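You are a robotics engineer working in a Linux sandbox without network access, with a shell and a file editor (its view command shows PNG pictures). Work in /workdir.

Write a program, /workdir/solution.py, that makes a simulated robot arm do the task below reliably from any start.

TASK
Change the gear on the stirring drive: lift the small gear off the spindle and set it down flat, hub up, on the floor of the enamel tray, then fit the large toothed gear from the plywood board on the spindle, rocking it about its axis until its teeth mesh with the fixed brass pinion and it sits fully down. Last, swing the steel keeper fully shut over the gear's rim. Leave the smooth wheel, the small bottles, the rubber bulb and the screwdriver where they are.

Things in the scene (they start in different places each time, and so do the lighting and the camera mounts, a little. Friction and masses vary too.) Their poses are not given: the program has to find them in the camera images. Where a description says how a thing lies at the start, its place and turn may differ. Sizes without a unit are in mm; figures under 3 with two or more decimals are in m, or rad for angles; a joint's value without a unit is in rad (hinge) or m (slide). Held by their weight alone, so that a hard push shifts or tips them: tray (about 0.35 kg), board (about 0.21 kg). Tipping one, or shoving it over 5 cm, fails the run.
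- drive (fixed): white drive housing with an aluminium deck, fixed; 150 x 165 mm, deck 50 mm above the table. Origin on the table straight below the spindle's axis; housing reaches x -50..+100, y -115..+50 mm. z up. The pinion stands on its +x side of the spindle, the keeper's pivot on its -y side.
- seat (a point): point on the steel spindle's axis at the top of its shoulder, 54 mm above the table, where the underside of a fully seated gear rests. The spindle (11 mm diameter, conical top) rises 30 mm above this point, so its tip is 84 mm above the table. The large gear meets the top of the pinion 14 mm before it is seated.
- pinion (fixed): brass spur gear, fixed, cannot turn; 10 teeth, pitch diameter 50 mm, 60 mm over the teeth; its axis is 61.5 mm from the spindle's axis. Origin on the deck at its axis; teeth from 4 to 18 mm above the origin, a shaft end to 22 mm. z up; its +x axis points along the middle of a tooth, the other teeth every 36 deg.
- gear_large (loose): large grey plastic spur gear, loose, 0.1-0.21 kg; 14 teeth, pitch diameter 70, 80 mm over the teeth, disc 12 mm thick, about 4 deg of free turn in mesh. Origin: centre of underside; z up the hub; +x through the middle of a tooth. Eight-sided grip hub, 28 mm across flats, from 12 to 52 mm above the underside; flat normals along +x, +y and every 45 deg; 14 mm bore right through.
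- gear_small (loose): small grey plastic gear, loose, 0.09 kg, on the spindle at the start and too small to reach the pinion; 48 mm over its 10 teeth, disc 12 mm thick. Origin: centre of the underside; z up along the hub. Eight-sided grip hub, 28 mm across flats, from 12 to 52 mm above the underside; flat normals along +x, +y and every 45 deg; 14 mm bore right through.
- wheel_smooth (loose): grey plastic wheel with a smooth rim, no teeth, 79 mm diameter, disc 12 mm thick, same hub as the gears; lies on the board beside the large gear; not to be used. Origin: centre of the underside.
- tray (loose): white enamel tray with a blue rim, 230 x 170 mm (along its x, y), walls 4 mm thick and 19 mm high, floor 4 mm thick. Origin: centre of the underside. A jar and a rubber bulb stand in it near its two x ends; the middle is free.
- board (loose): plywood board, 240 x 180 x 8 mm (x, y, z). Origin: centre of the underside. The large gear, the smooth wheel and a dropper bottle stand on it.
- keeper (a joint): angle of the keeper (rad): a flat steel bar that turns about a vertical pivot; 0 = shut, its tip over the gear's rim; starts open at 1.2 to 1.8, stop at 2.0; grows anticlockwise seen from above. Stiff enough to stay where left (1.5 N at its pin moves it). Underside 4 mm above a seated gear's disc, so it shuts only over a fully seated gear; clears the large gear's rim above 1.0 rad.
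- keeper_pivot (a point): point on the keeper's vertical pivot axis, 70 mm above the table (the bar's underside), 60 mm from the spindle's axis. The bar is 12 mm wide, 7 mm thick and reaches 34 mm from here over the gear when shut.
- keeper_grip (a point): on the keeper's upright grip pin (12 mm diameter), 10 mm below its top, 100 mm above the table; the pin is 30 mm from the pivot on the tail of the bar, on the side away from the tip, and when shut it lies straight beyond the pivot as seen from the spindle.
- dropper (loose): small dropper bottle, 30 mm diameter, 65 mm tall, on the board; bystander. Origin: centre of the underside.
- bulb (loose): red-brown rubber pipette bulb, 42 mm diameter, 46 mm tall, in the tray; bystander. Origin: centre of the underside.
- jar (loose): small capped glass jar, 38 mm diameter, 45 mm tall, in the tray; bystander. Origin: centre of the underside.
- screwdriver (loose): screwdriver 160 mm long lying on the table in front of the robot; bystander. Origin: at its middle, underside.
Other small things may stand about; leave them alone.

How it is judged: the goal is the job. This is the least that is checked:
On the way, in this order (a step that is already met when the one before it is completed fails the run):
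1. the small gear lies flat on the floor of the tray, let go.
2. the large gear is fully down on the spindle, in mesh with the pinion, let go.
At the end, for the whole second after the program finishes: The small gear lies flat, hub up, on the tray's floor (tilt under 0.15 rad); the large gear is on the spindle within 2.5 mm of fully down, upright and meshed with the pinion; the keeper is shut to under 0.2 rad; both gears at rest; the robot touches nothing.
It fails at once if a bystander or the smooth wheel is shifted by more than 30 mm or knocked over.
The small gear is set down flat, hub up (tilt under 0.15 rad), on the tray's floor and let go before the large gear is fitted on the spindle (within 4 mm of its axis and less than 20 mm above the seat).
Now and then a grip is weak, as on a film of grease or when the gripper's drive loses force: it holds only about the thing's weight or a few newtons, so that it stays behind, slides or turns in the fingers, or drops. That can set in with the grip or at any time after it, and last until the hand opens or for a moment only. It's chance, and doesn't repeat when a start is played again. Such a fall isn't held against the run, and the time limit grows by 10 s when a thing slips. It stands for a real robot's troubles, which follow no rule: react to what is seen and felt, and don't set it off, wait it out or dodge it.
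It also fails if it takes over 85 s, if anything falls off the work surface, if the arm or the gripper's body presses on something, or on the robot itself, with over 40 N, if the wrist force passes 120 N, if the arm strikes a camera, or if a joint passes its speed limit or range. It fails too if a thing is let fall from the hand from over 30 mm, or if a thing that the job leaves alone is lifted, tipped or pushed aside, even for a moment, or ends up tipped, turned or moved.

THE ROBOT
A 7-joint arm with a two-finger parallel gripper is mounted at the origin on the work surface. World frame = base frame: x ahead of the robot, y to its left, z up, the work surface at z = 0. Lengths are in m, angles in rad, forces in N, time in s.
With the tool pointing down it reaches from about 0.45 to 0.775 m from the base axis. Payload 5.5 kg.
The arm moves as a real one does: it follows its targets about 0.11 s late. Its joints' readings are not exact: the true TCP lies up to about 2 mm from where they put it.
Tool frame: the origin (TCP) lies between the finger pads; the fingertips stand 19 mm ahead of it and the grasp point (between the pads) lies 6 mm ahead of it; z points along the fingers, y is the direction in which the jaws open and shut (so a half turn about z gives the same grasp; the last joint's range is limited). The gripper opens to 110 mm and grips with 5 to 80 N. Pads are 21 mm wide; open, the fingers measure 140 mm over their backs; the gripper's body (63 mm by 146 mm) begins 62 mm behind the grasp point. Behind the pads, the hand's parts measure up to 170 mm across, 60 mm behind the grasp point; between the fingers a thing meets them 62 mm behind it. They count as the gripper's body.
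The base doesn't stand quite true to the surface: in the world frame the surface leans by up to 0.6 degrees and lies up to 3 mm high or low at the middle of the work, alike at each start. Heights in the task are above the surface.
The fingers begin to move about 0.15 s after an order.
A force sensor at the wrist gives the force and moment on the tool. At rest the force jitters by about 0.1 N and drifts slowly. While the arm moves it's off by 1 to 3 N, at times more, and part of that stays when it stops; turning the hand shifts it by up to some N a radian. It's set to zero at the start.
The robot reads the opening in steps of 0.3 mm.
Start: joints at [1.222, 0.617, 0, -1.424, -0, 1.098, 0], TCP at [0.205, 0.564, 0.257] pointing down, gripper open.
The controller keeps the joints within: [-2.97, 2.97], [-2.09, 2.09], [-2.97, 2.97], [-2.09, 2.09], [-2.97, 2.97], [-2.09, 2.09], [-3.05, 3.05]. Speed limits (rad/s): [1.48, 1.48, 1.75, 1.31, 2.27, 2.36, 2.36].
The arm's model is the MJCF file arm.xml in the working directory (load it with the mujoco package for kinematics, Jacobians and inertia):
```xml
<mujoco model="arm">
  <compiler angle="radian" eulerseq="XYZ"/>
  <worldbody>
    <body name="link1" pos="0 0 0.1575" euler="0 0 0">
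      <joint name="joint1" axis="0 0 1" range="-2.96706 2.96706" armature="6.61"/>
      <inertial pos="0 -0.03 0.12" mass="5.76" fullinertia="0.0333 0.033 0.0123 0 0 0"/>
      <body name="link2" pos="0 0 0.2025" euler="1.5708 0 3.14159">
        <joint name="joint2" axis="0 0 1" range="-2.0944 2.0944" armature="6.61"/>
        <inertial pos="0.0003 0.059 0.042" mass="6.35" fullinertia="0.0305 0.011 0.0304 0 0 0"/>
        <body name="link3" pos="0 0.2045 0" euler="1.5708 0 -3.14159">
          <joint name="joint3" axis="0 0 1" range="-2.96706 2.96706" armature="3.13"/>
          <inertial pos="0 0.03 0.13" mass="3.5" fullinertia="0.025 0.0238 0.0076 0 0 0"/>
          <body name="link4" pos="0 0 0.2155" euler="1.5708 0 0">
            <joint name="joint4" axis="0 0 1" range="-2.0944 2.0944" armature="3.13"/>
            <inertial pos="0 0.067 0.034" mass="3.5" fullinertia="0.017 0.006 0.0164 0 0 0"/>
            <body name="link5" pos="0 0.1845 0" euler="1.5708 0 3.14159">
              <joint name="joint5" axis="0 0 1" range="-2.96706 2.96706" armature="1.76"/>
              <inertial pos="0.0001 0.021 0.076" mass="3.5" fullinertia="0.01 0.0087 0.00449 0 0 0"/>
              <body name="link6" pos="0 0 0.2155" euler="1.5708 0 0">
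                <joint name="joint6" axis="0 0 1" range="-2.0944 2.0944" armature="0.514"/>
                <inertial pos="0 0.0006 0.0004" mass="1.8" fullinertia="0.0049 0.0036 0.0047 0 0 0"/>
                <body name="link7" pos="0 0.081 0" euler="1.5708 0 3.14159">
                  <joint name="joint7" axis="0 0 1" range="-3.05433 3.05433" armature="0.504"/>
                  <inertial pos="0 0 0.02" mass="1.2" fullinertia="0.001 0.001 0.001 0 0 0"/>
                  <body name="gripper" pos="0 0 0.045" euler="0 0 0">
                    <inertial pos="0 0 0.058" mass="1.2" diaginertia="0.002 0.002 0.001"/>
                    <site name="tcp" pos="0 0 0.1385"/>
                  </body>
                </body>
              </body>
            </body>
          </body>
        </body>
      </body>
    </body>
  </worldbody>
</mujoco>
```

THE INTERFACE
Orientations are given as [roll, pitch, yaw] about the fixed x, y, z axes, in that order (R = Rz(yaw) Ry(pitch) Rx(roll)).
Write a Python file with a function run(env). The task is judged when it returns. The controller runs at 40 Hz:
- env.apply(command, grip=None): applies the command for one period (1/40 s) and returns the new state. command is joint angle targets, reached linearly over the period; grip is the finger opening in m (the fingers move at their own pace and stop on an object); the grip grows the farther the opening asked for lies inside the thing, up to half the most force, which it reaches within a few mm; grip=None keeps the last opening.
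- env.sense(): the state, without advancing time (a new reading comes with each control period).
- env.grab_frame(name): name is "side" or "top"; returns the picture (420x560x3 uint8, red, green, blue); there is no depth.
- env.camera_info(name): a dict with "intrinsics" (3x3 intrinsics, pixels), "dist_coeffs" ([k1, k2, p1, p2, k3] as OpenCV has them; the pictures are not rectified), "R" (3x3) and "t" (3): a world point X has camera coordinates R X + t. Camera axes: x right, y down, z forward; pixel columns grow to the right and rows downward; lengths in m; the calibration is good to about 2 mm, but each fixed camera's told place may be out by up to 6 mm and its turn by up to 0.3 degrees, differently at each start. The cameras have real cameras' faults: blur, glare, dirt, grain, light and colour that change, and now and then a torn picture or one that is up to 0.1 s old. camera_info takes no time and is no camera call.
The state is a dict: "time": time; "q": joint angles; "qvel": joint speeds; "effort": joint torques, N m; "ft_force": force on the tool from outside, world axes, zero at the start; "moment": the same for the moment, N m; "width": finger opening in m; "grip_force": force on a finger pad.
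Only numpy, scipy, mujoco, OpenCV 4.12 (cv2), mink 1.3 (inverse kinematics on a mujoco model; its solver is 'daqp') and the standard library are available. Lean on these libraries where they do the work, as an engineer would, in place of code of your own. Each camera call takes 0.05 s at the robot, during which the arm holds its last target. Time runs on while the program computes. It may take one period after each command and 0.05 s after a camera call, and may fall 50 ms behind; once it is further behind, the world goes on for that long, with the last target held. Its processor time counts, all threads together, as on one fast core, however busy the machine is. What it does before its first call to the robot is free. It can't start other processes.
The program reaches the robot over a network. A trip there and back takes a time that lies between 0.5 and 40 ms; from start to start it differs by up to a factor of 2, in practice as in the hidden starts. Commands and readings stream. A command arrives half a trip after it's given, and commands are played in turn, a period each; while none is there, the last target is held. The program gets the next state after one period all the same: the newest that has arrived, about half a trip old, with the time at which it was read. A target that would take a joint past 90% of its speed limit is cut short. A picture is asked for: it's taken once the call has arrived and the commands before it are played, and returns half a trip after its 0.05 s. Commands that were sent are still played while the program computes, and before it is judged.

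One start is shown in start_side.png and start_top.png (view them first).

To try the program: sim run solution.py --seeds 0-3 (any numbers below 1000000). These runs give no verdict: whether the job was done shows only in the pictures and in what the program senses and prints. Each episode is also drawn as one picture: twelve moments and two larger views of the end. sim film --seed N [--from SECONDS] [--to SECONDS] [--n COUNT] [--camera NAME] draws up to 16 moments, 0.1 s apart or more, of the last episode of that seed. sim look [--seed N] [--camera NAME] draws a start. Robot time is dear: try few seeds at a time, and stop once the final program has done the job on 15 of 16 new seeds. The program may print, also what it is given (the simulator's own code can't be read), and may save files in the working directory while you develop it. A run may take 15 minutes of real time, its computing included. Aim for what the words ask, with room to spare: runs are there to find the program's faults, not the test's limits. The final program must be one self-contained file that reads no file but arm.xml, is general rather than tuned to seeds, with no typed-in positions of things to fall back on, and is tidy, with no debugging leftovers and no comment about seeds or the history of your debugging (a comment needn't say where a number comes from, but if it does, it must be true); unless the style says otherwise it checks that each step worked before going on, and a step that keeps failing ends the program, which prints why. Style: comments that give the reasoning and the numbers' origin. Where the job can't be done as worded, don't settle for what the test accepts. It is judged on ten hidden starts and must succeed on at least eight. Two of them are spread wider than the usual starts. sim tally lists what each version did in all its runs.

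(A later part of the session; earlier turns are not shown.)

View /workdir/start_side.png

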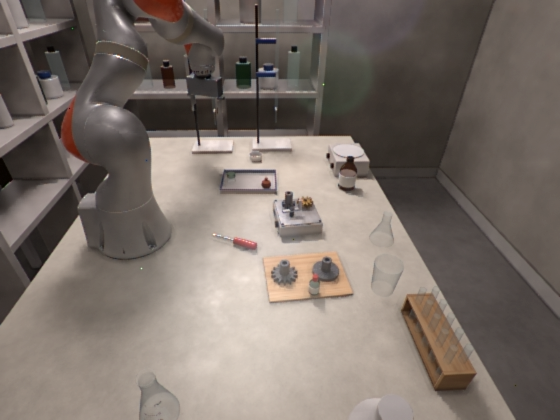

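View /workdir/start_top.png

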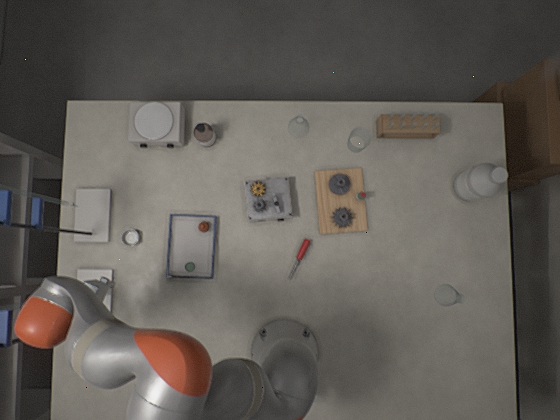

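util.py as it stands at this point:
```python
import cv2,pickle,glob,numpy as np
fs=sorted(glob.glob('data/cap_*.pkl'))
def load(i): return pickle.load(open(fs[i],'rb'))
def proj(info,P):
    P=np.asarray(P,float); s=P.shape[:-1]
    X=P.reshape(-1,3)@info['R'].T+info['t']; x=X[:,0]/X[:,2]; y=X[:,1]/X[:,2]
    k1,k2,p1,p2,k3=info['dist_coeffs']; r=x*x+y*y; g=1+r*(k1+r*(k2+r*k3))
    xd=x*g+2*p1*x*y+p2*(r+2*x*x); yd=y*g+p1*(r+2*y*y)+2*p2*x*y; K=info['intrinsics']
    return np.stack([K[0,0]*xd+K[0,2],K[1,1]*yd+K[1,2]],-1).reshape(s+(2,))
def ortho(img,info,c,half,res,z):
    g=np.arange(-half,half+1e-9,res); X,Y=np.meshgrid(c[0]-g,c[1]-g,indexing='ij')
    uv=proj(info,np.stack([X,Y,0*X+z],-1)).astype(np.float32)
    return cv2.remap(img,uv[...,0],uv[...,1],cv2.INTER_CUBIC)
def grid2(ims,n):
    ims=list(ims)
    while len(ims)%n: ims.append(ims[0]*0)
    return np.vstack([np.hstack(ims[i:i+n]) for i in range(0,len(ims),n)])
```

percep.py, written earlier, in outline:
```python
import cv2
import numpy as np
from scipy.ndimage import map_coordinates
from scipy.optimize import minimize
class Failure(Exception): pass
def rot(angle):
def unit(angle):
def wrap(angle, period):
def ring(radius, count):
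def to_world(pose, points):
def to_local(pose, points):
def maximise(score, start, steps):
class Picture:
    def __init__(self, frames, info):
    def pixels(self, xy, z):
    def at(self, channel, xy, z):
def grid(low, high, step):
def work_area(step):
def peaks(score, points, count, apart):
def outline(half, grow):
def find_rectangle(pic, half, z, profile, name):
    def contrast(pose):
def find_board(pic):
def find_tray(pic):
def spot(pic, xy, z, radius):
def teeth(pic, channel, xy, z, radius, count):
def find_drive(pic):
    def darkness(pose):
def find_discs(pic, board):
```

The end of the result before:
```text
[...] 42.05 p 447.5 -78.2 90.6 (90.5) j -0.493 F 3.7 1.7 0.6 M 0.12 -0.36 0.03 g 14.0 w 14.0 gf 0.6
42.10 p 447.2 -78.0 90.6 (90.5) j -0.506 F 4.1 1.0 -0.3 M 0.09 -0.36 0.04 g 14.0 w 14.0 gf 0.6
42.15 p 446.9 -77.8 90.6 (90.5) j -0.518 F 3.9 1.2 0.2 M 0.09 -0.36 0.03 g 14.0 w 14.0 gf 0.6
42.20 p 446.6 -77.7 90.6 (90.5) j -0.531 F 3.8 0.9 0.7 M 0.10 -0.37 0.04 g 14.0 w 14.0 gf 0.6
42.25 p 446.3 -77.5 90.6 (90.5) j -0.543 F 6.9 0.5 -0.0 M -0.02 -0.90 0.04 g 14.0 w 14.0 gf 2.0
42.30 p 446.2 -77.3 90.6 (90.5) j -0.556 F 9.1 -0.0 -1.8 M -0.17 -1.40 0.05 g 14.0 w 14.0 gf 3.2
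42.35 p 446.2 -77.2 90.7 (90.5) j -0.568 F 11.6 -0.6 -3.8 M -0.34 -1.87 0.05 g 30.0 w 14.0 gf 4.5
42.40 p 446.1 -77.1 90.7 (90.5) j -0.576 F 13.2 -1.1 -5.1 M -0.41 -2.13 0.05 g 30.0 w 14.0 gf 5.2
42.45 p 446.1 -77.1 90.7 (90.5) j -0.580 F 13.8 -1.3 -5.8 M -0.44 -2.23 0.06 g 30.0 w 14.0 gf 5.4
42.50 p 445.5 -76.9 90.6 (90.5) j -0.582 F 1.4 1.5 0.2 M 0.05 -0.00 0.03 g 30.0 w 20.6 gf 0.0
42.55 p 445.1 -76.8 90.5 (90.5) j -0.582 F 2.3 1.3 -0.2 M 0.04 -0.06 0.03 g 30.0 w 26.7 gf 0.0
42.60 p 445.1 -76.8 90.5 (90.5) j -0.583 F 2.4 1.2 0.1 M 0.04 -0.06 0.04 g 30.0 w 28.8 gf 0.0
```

```bash
cd /workdir; { cat full.py rec.py; cat <<'F'
class Drop(Rec):
    at=None
    def apply(s,q,grip=None):
        t=s.env.sense()['time']
        if s.at is not None and s.at<t<s.at+.25: grip=.033
        return Rec.apply(s,q,grip)
def run(env):
    env=Drop(env); rng=np.random.default_rng(int(abs(env.camera_info('top')['t'][0])*1e7))
    job=Job(env); arm=job.arm
    def home():
        arm.move(z=.2); arm.move(job.home[:2], job.home[2], arm.heading(1.2, job.home)); arm.wait(.2); job.look('top'); job.look('side')
    try:
        job.feel_spindle()
        for k in range(2):
            if k: job.pick_large()
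            else: job.grip_hub()
            arm.move(z=TRAVEL_Z); env.at=arm.state['time']+rng.uniform(.2,.9)
            try: job.go_over(job.spindle if k else job.tray[:2], 0.); arm.wait(.6)
            except Failure as e: job.say(f'{e} {arm.measure()[0]}')
            arm.wait(.2); home()
    finally: env.save()
F
} > drop.py; sim run drop.py --seeds 11-15 | grep -v 'drawn\|peaks'
cat > v2.py <<'E'
from util import *
import sys,os
A=[]
for f in sorted(glob.glob('data/run_*.pkl'),key=os.path.getmtime)[-int(sys.argv[1]):]:
    d=pickle.load(open(f,'rb')); print(f)
    T=[x[2] for x in d['frames'] if x[1]=='top'];S=[x[2] for x in d['frames'] if x[1]=='side']
    a=np.mean(T[-5:],0)[140:290,130:440]; b=np.mean(S[-5:],0)[160:310,190:390]
    im=np.hstack([a*220/np.percentile(a,97),b]); A.append(cv2.resize(np.clip(im,0,255).astype(np.uint8)[...,::-1],None,fx=2.6,fy=2.6,interpolation=cv2.INTER_CUBIC))
cv2.imwrite('/tmp/a.png',grid2(A,1))
E
python v2.py 5
```

View /tmp/a.png

```text
seed 11: stopped at 22.82 s: the force at the wrist passed 120 N (22.82 s, 0.39 s of it while the program computed)
  printed:
      7.7 s  w 0.0280
     12.5 s  w 0.0280
     14.3 s  shift [5.  0.9] rise -1.2
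     15.0 s  gripped 0.0282 40.0
     16.3 s  the gear slipped out of the fingers [0.59798883 0.12774753 0.14508043]
seed 12: stopped at 23.22 s: the program stopped with an error, or used up its computing time (23.22 s, 0.42 s of it while the program computed)
  printed:
    Traceback (most recent call last):
      File "/workdir/drop.py", line 613, in run
        if k: job.pick_large()
              ~~~~~~~~~~~~~~^^
      File "/workdir/drop.py", line 504, in pick_large
        arm.move(z=BOARD_Z + DISC + self.rise + 0.010)
        ~~~~~~~~^^^^^^^^^^^^^^^^^^^^^^^^^^^^^^^^^^^^^^
      File "/workdir/drop.py", line 367, in move
        self.follow(path, max(0.15, np.sqrt(5.77 * distance / accel)))
        ~~~~~~~~~~~^^^^^^^^^^^^^^^^^^^^^^^^^^^^^^^^^^^^^^^^^^^^^^^^^^^
      File "/workdir/drop.py", line 351, in follow
        raise Failure("the hand ran into something")
    program.Failure: the hand ran into something
      7.3 s  w 0.0288
     12.4 s  w 0.0288
     14.1 s  shift [ 0.4 -5.6] rise -1.8
     14.8 s  gripped 0.0288 40.0
     16.6 s  the gear slipped out of the fingers [ 0.43494905 -0.38086521  0.14498605]
    log data/run_045896.pkl
seed 13: stopped at 24.31 s: the force at the wrist passed 120 N (24.31 s, 0.4 s of it while the program computed)
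  printed:
      8.2 s  w 0.0288
     13.8 s  w 0.0285
     15.6 s  shift [-11.4  -5.4] rise -2.0
     16.3 s  gripped 0.0288 39.9
     18.0 s  the gear slipped out of the fingers [ 0.47389996 -0.37593157  0.14502726]
seed 14: stopped at 22.39 s: the force at the wrist passed 120 N (22.39 s, 0.4 s of it while the program computed)
  printed:
      6.9 s  w 0.0288
     12.1 s  w 0.0277
     13.9 s  shift [ 1.5 -5.5] rise -1.5
     14.6 s  gripped 0.0277 40.0
     16.1 s  the gear slipped out of the fingers [ 0.49689307 -0.28053468  0.145018  ]
seed 15: stopped at 22.73 s: the force at the wrist passed 120 N (22.73 s, 0.36 s of it while the program computed)
  printed:
      7.4 s  w 0.0280
     12.3 s  w 0.0277
     14.1 s  shift [ 0.9 -3.9] rise -1.2
     14.7 s  gripped 0.0277 39.9
     16.5 s  the gear slipped out of the fingers [ 0.45391972 -0.38289521  0.14500038]
5 run
data/run_035728.pkl
data/run_198278.pkl
data/run_298564.pkl
data/run_141114.pkl
data/run_045896.pkl
```

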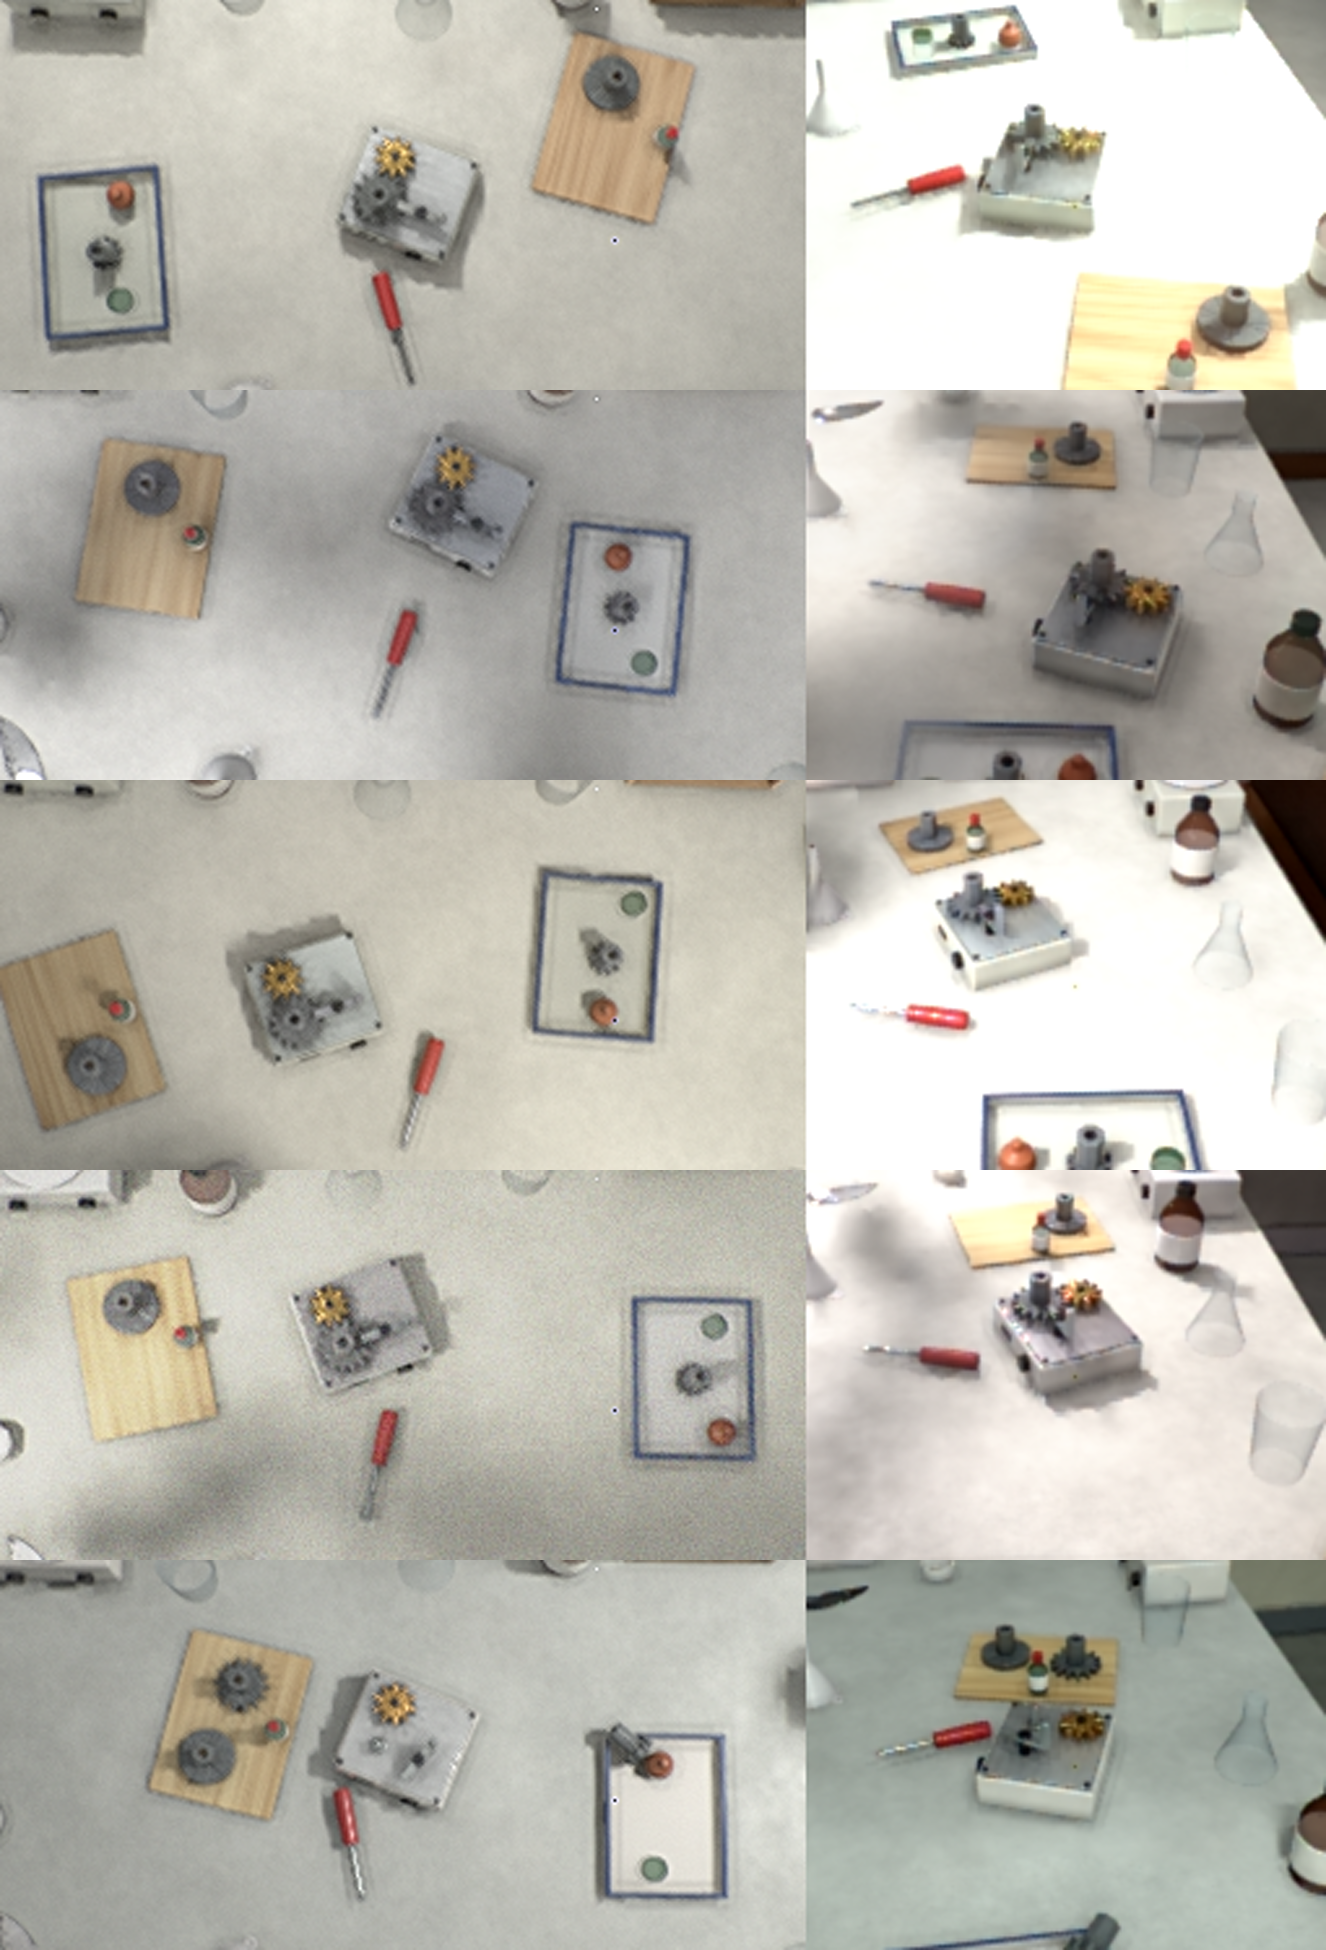

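```bash
cd /workdir; for s in 11 13 14 15; do sim film --seed $s --from 20 --to 20.2 --n 1 --camera top; done; python -c "
import cv2,glob,os
fs=sorted(glob.glob('pics/*.png'),key=os.path.getmtime)[-4:]
I=[cv2.imread(f) for f in fs]; print([i.shape for i in I])
import numpy as np
I=[cv2.resize(i[int(i.shape[0]*.25):int(i.shape[0]*.75),int(i.shape[1]*.15):int(i.shape[1]*.85)],(900,480)) for i in I]
cv2.imwrite('/tmp/a.png',np.vstack([np.hstack(I[:2]),np.hstack(I[2:])]))"
```

View /tmp/a.png

```text
picture: /workdir/pics/part_0_11.png
picture: /workdir/pics/part_1_13.png
picture: /workdir/pics/part_2_14.png
picture: /workdir/pics/part_3_15.png
[(450, 1200, 3), (450, 1200, 3), (450, 1200, 3), (450, 1200, 3)]
```

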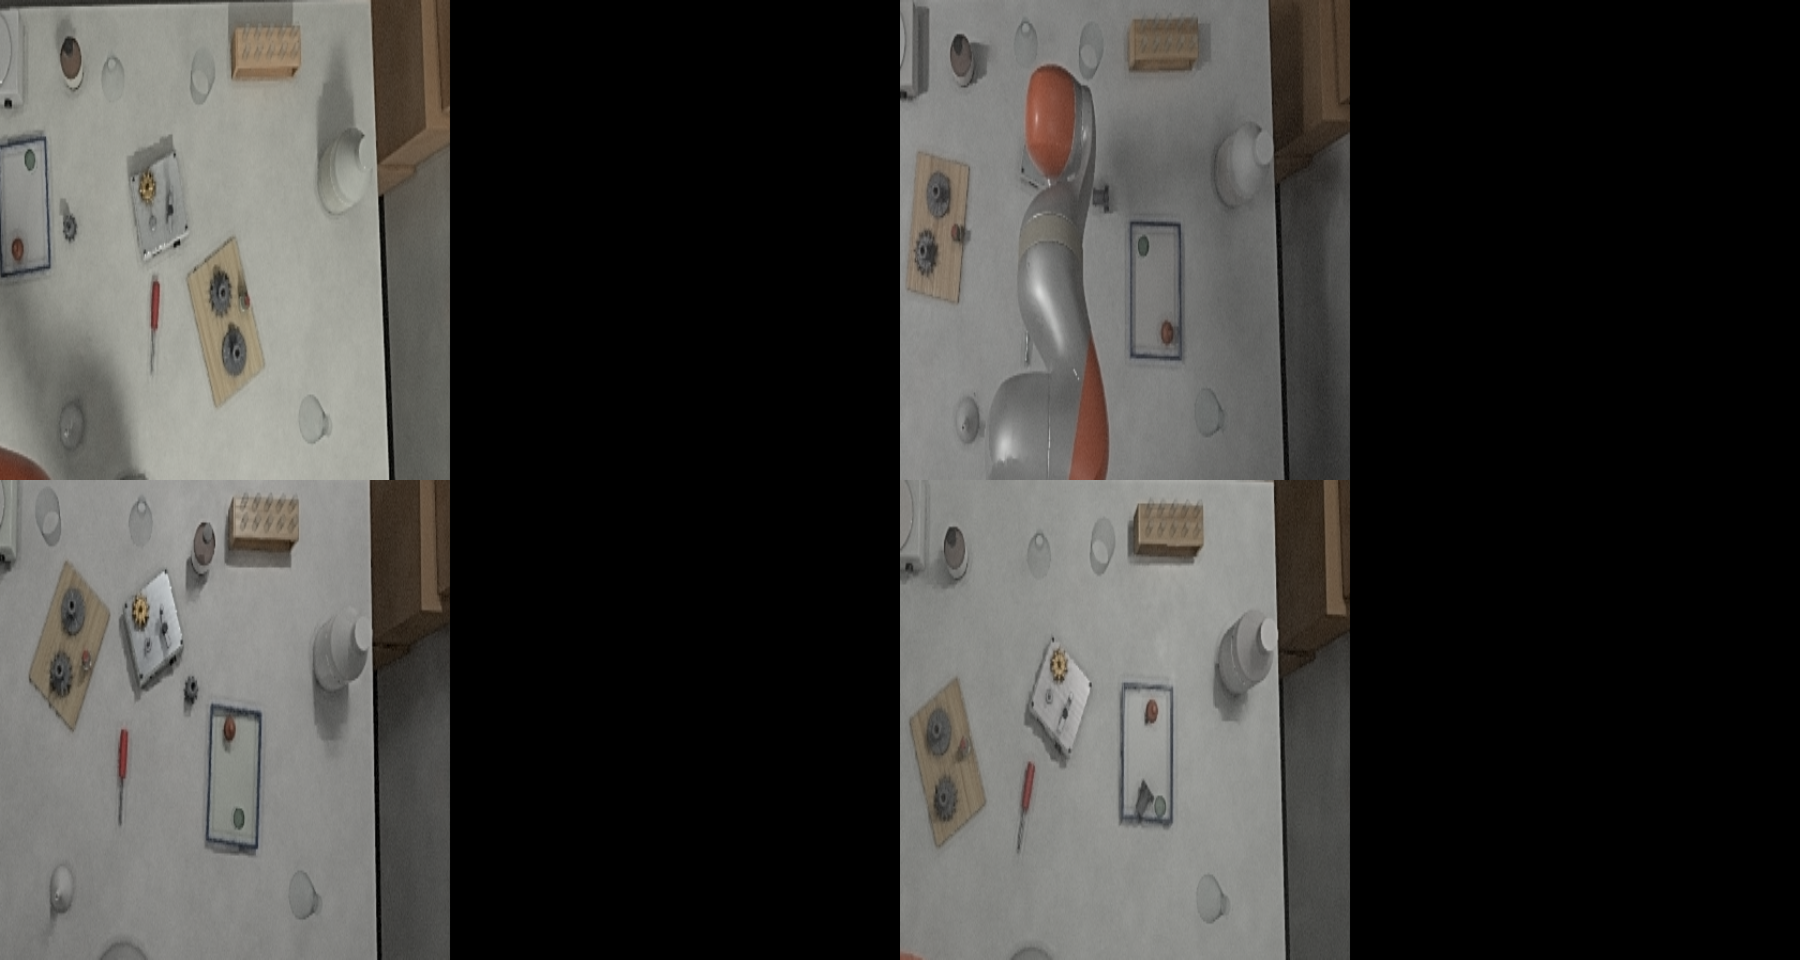

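```bash
cd /workdir; sim film --seed 9 --from 18.5 --to 19.5 --n 2 --camera side; cat > v3.py <<'E'
from util import *
from percep import *
import os
for i in range(20):
    d=load(i); p=Picture(d['top'],d['top_info']); b=find_board(p); tr=find_tray(p); g,gp,w=find_discs(p,b)
    R=cv2.GaussianBlur(p.red,(0,0),1)
    P=to_world(b,grid(-BOARD_HALF,BOARD_HALF,.002)); dp=peaks(p.at(R,P,.068),P,1,1)[0]
    P=to_world(tr,grid(.02-TRAY_HALF,TRAY_HALF-.02,.002)); bu=peaks(p.at(cv2.GaussianBlur(p.red,(0,0),3),P,.03),P,1,1)[0]
    P=P[to_local(tr,P)[...,0]*to_local(tr,bu)[0]<0]; ja=peaks(-p.at(cv2.GaussianBlur(p.light+2*p.red,(0,0),3),P,.049),P,1,1)[0]
    print(i,'gear-dropper %.0f gear-wheel %.0f'%(np.linalg.norm(g-dp)*1e3,np.linalg.norm(g-w)*1e3),np.round(to_local(b,dp)*1e3),np.round(to_local(tr,bu)*1e3),np.round(to_local(tr,ja)*1e3))
A=[]
for f in sorted(glob.glob('data/run_*.pkl'),key=os.path.getmtime)[-7:]:
    d=pickle.load(open(f,'rb')); row=[]
    for c,sl in (('top',np.s_[140:290,130:440]),('side',np.s_[160:360,170:400])):
        T=[x[2] for x in d['frames'] if x[1]==c]; a=Picture(T[:5],d['info'][c]); b=Picture(T[-5:],d['info'][c])
        dl=(b.light-a.light)[sl]; dw=(b.warm-a.warm)[sl]; print(c,np.median(dl).round(2),np.median(dw).round(2),end=' ')
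        for x in (dl,dw*2): row.append(cv2.resize(np.clip(128+150*(x-np.median(x)),0,255).astype(np.uint8),(int(x.shape[1]*260/x.shape[0]),260)))
    A.append(np.hstack(row)); print()
cv2.imwrite('/tmp/b.png',np.vstack(A))
f=sorted(glob.glob('pics/*.png'),key=os.path.getmtime)[-1]; im=cv2.imread(f); cv2.imwrite('/tmp/a.png',cv2.resize(np.hstack([im[180:420,220:440],im[180:420,820:1040]]),None,fx=4,fy=4,interpolation=cv2.INTER_CUBIC))
E
python v3.py
```

View /tmp/a.png

View /tmp/b.png

```text
picture: /workdir/pics/part_4_9.png
0 gear-dropper 118 gear-wheel 124 [  4. -68.] [75. -9.] [-73. -17.]
1 gear-dropper 98 gear-wheel 113 [  0. -72.] [-75.  35.] [ 77. -41.]
2 gear-dropper 105 gear-wheel 110 [ -4. -72.] [ 75. -25.] [-77.  11.]
3 gear-dropper 100 gear-wheel 117 [  4. -70.] [-79. -11.] [73. 19.]
4 gear-dropper 118 gear-wheel 112 [ -4. -66.] [77. -3.] [-73.  -7.]
5 gear-dropper 95 gear-wheel 124 [  2. -66.] [ 73. -23.] [-75.  39.]
6 gear-dropper 92 gear-wheel 114 [  4. -68.] [-77.   7.] [ 77. -11.]
7 gear-dropper 104 gear-wheel 129 [  2. -70.] [ 77. -33.] [-71. -29.]
8 gear-dropper 111 gear-wheel 119 [  4. -68.] [-79. -11.] [ 79. -41.]
9 gear-dropper 119 gear-wheel 115 [  0. -68.] [-77. -37.] [ 73. -25.]
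10 gear-dropper 83 gear-wheel 114 [  6. -66.] [71. 11.] [-77.  25.]
11 gear-dropper 81 gear-wheel 103 [  4. -70.] [-73.  23.] [ 77. -33.]
12 gear-dropper 97 gear-wheel 111 [ -4. -68.] [71. 17.] [-77. -29.]
13 gear-dropper 112 gear-wheel 108 [ -4. -68.] [-73. -37.] [73. 43.]
14 gear-dropper 109 gear-wheel 115 [ -2. -66.] [ 71. -13.] [-75. -29.]
15 gear-dropper 102 gear-wheel 135 [ -6. -68.] [77.  9.] [-77.  43.]
16 gear-dropper 90 gear-wheel 117 [  8. -64.] [77. 23.] [-69. -13.]
17 gear-dropper 111 gear-wheel 128 [  0. -64.] [73.  1.] [-73.  17.]
18 gear-dropper 93 gear-wheel 115 [  0. -64.] [-77.  13.] [73. 21.]
19 gear-dropper 114 gear-wheel 110 [  0. -70.] [77. -9.] [-73.  15.]
top 0.0 0.0 side 0.0 -0.0 
top -0.01 -0.0 side 0.0 -0.0 
top 0.02 0.0 side 0.0 -0.0 
top -0.0 0.0 side -0.01 0.0 
top 0.0 0.0 side 0.0 -0.0 
top -0.01 0.0 side 0.01 -0.0 
top 0.01 -0.0 side 0.0 0.0
```

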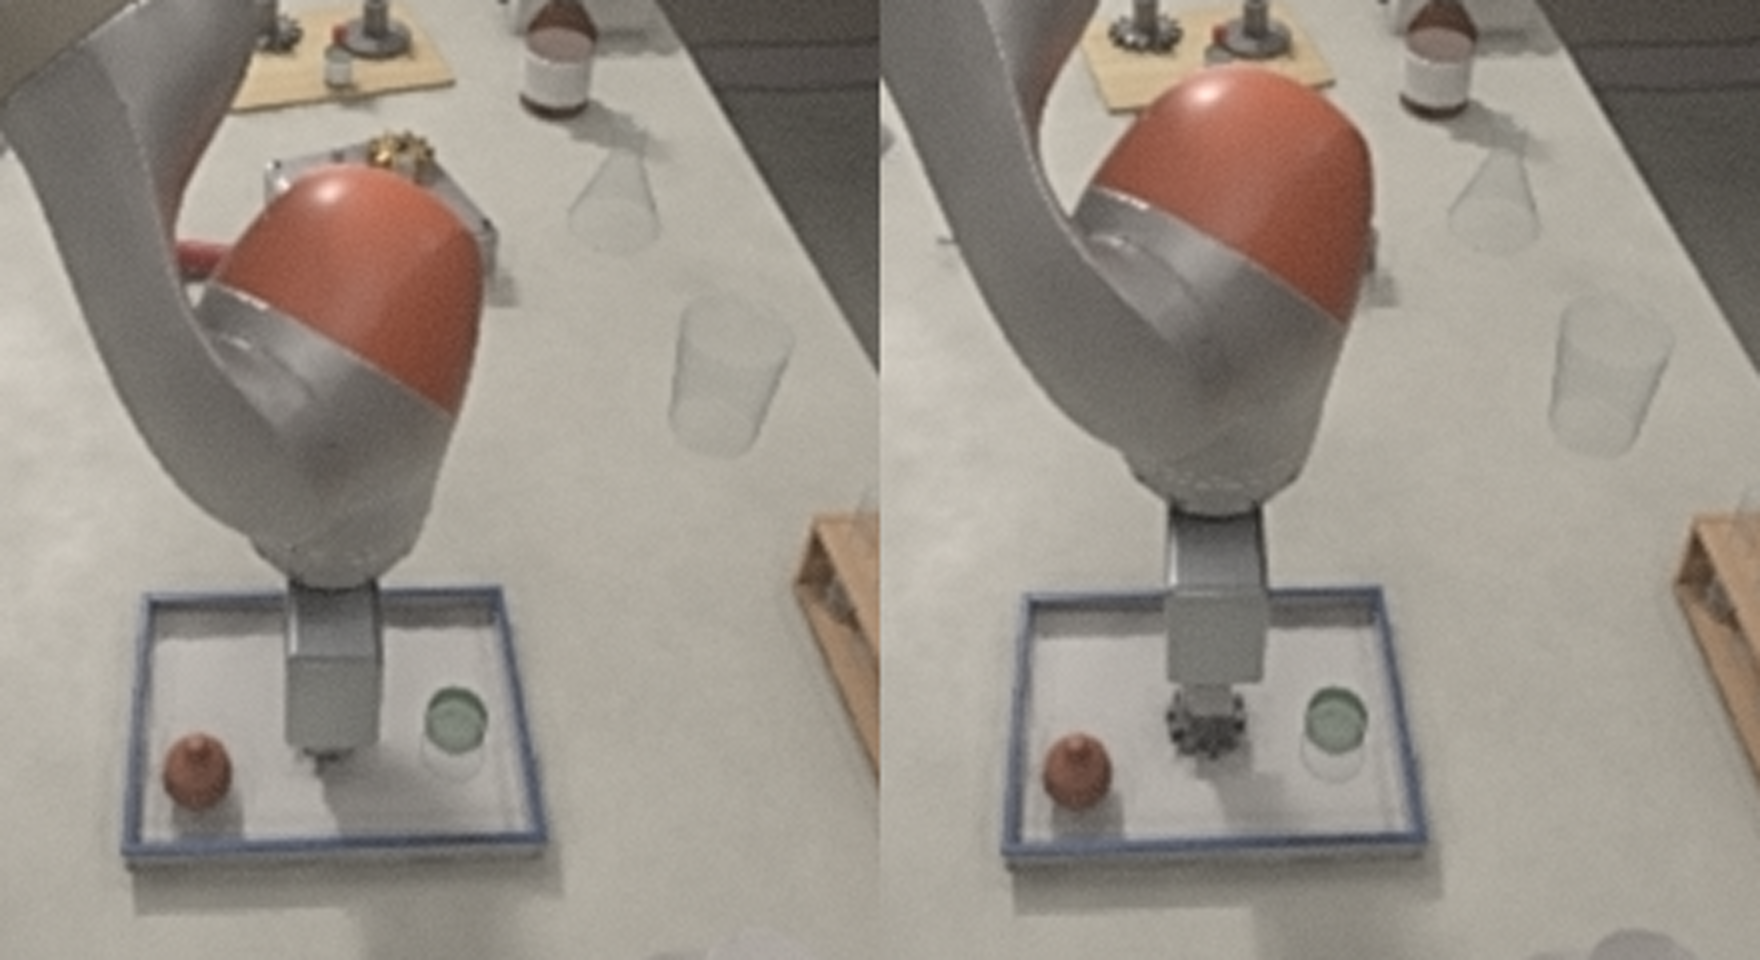

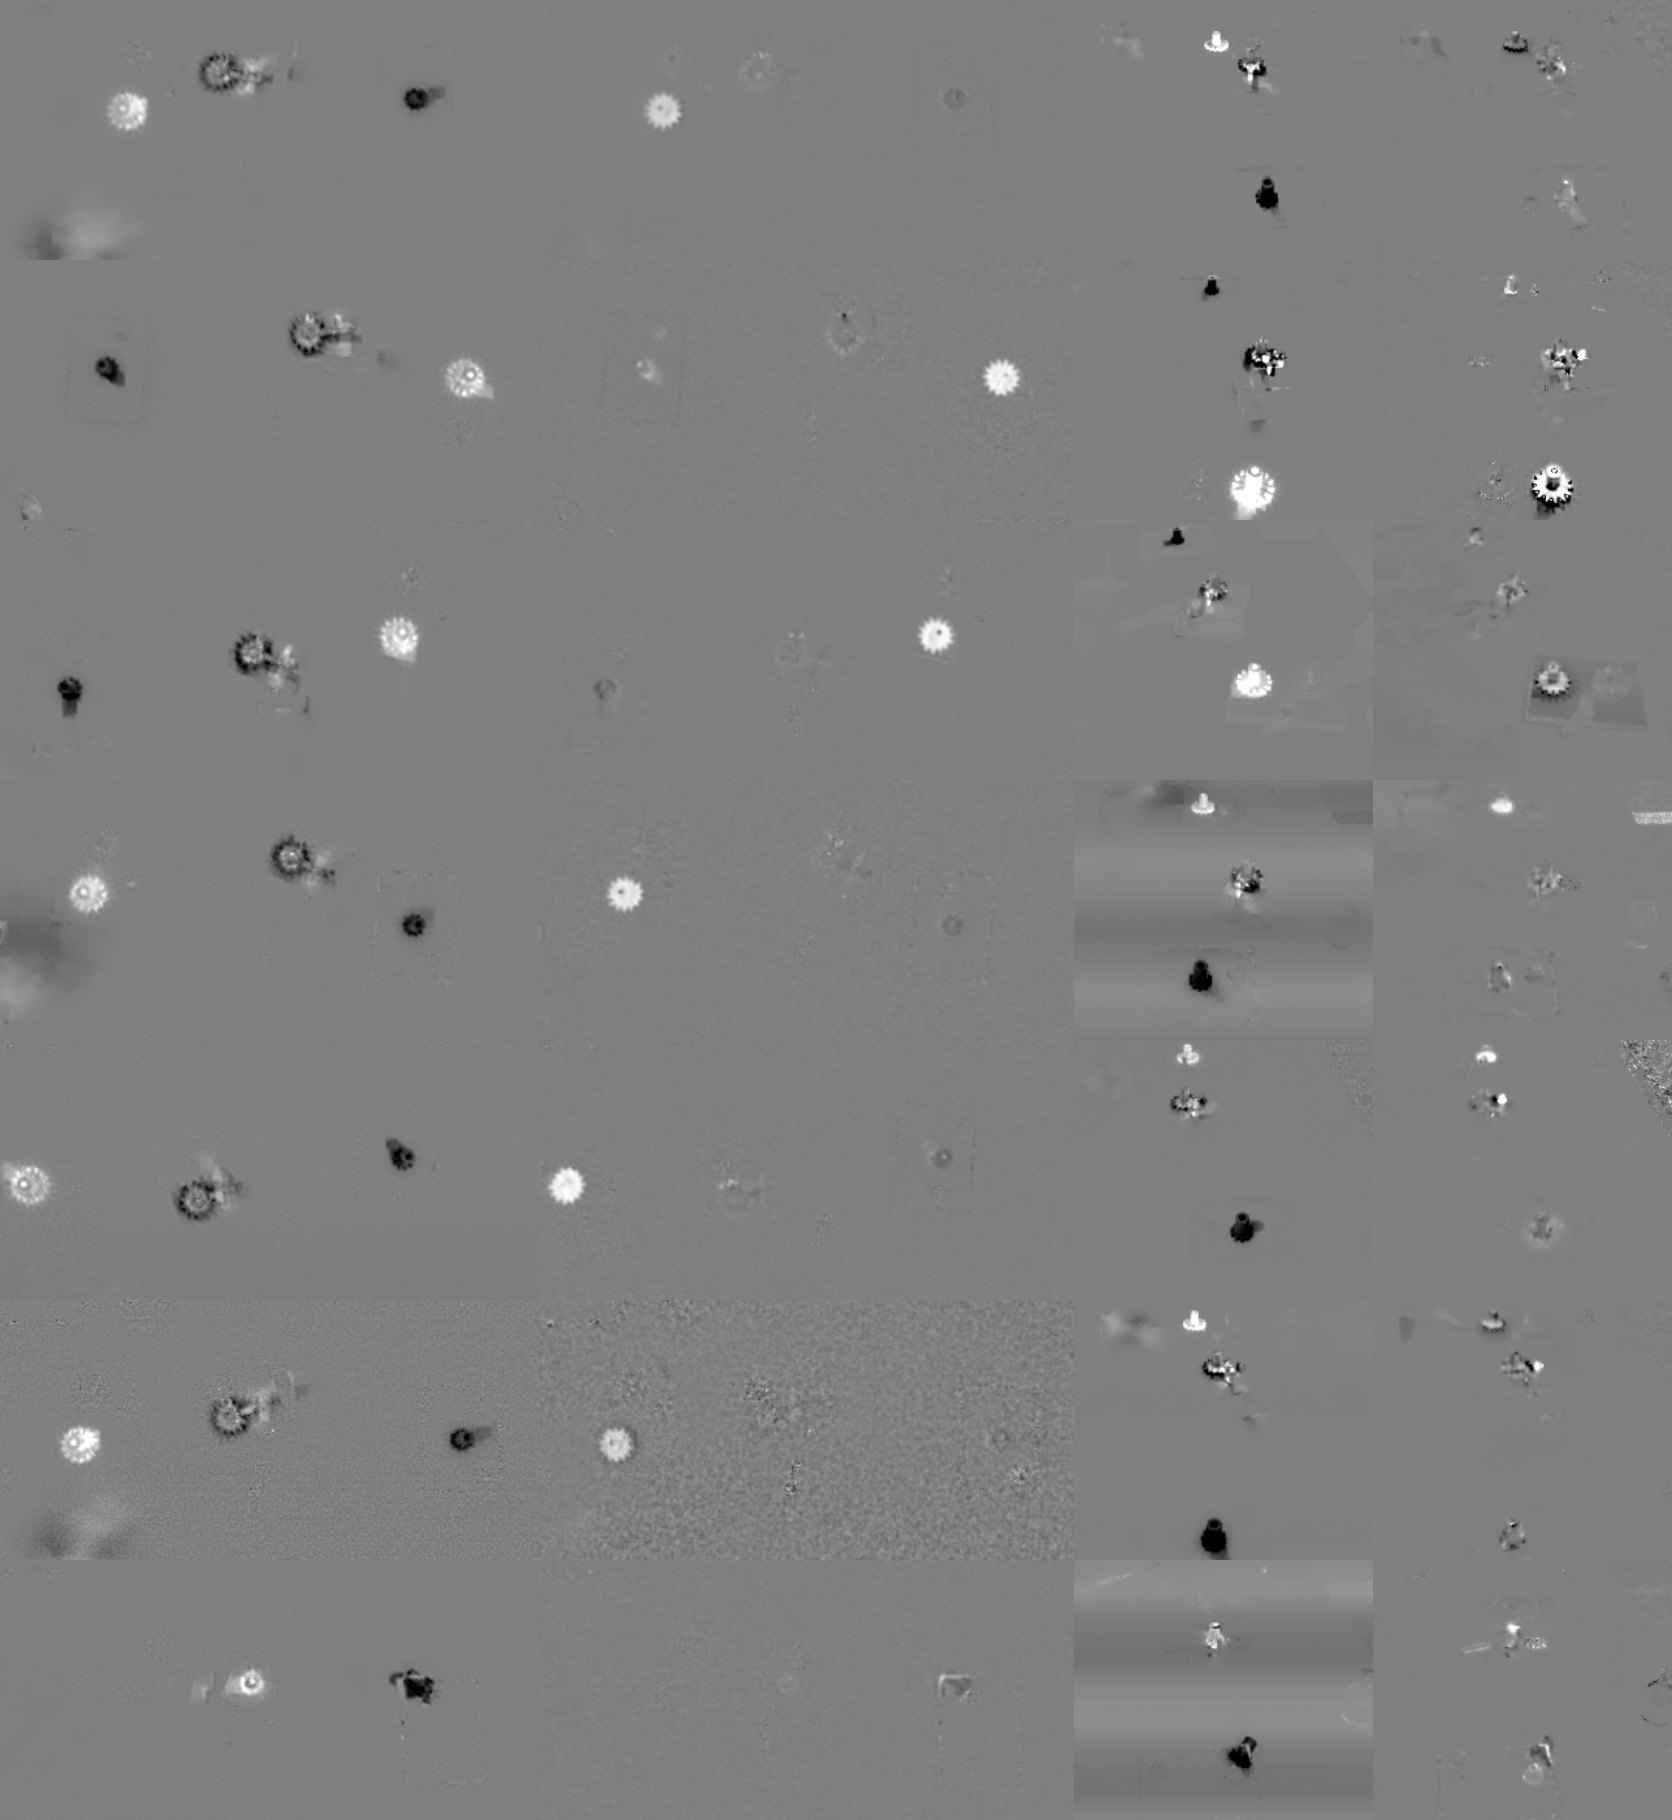

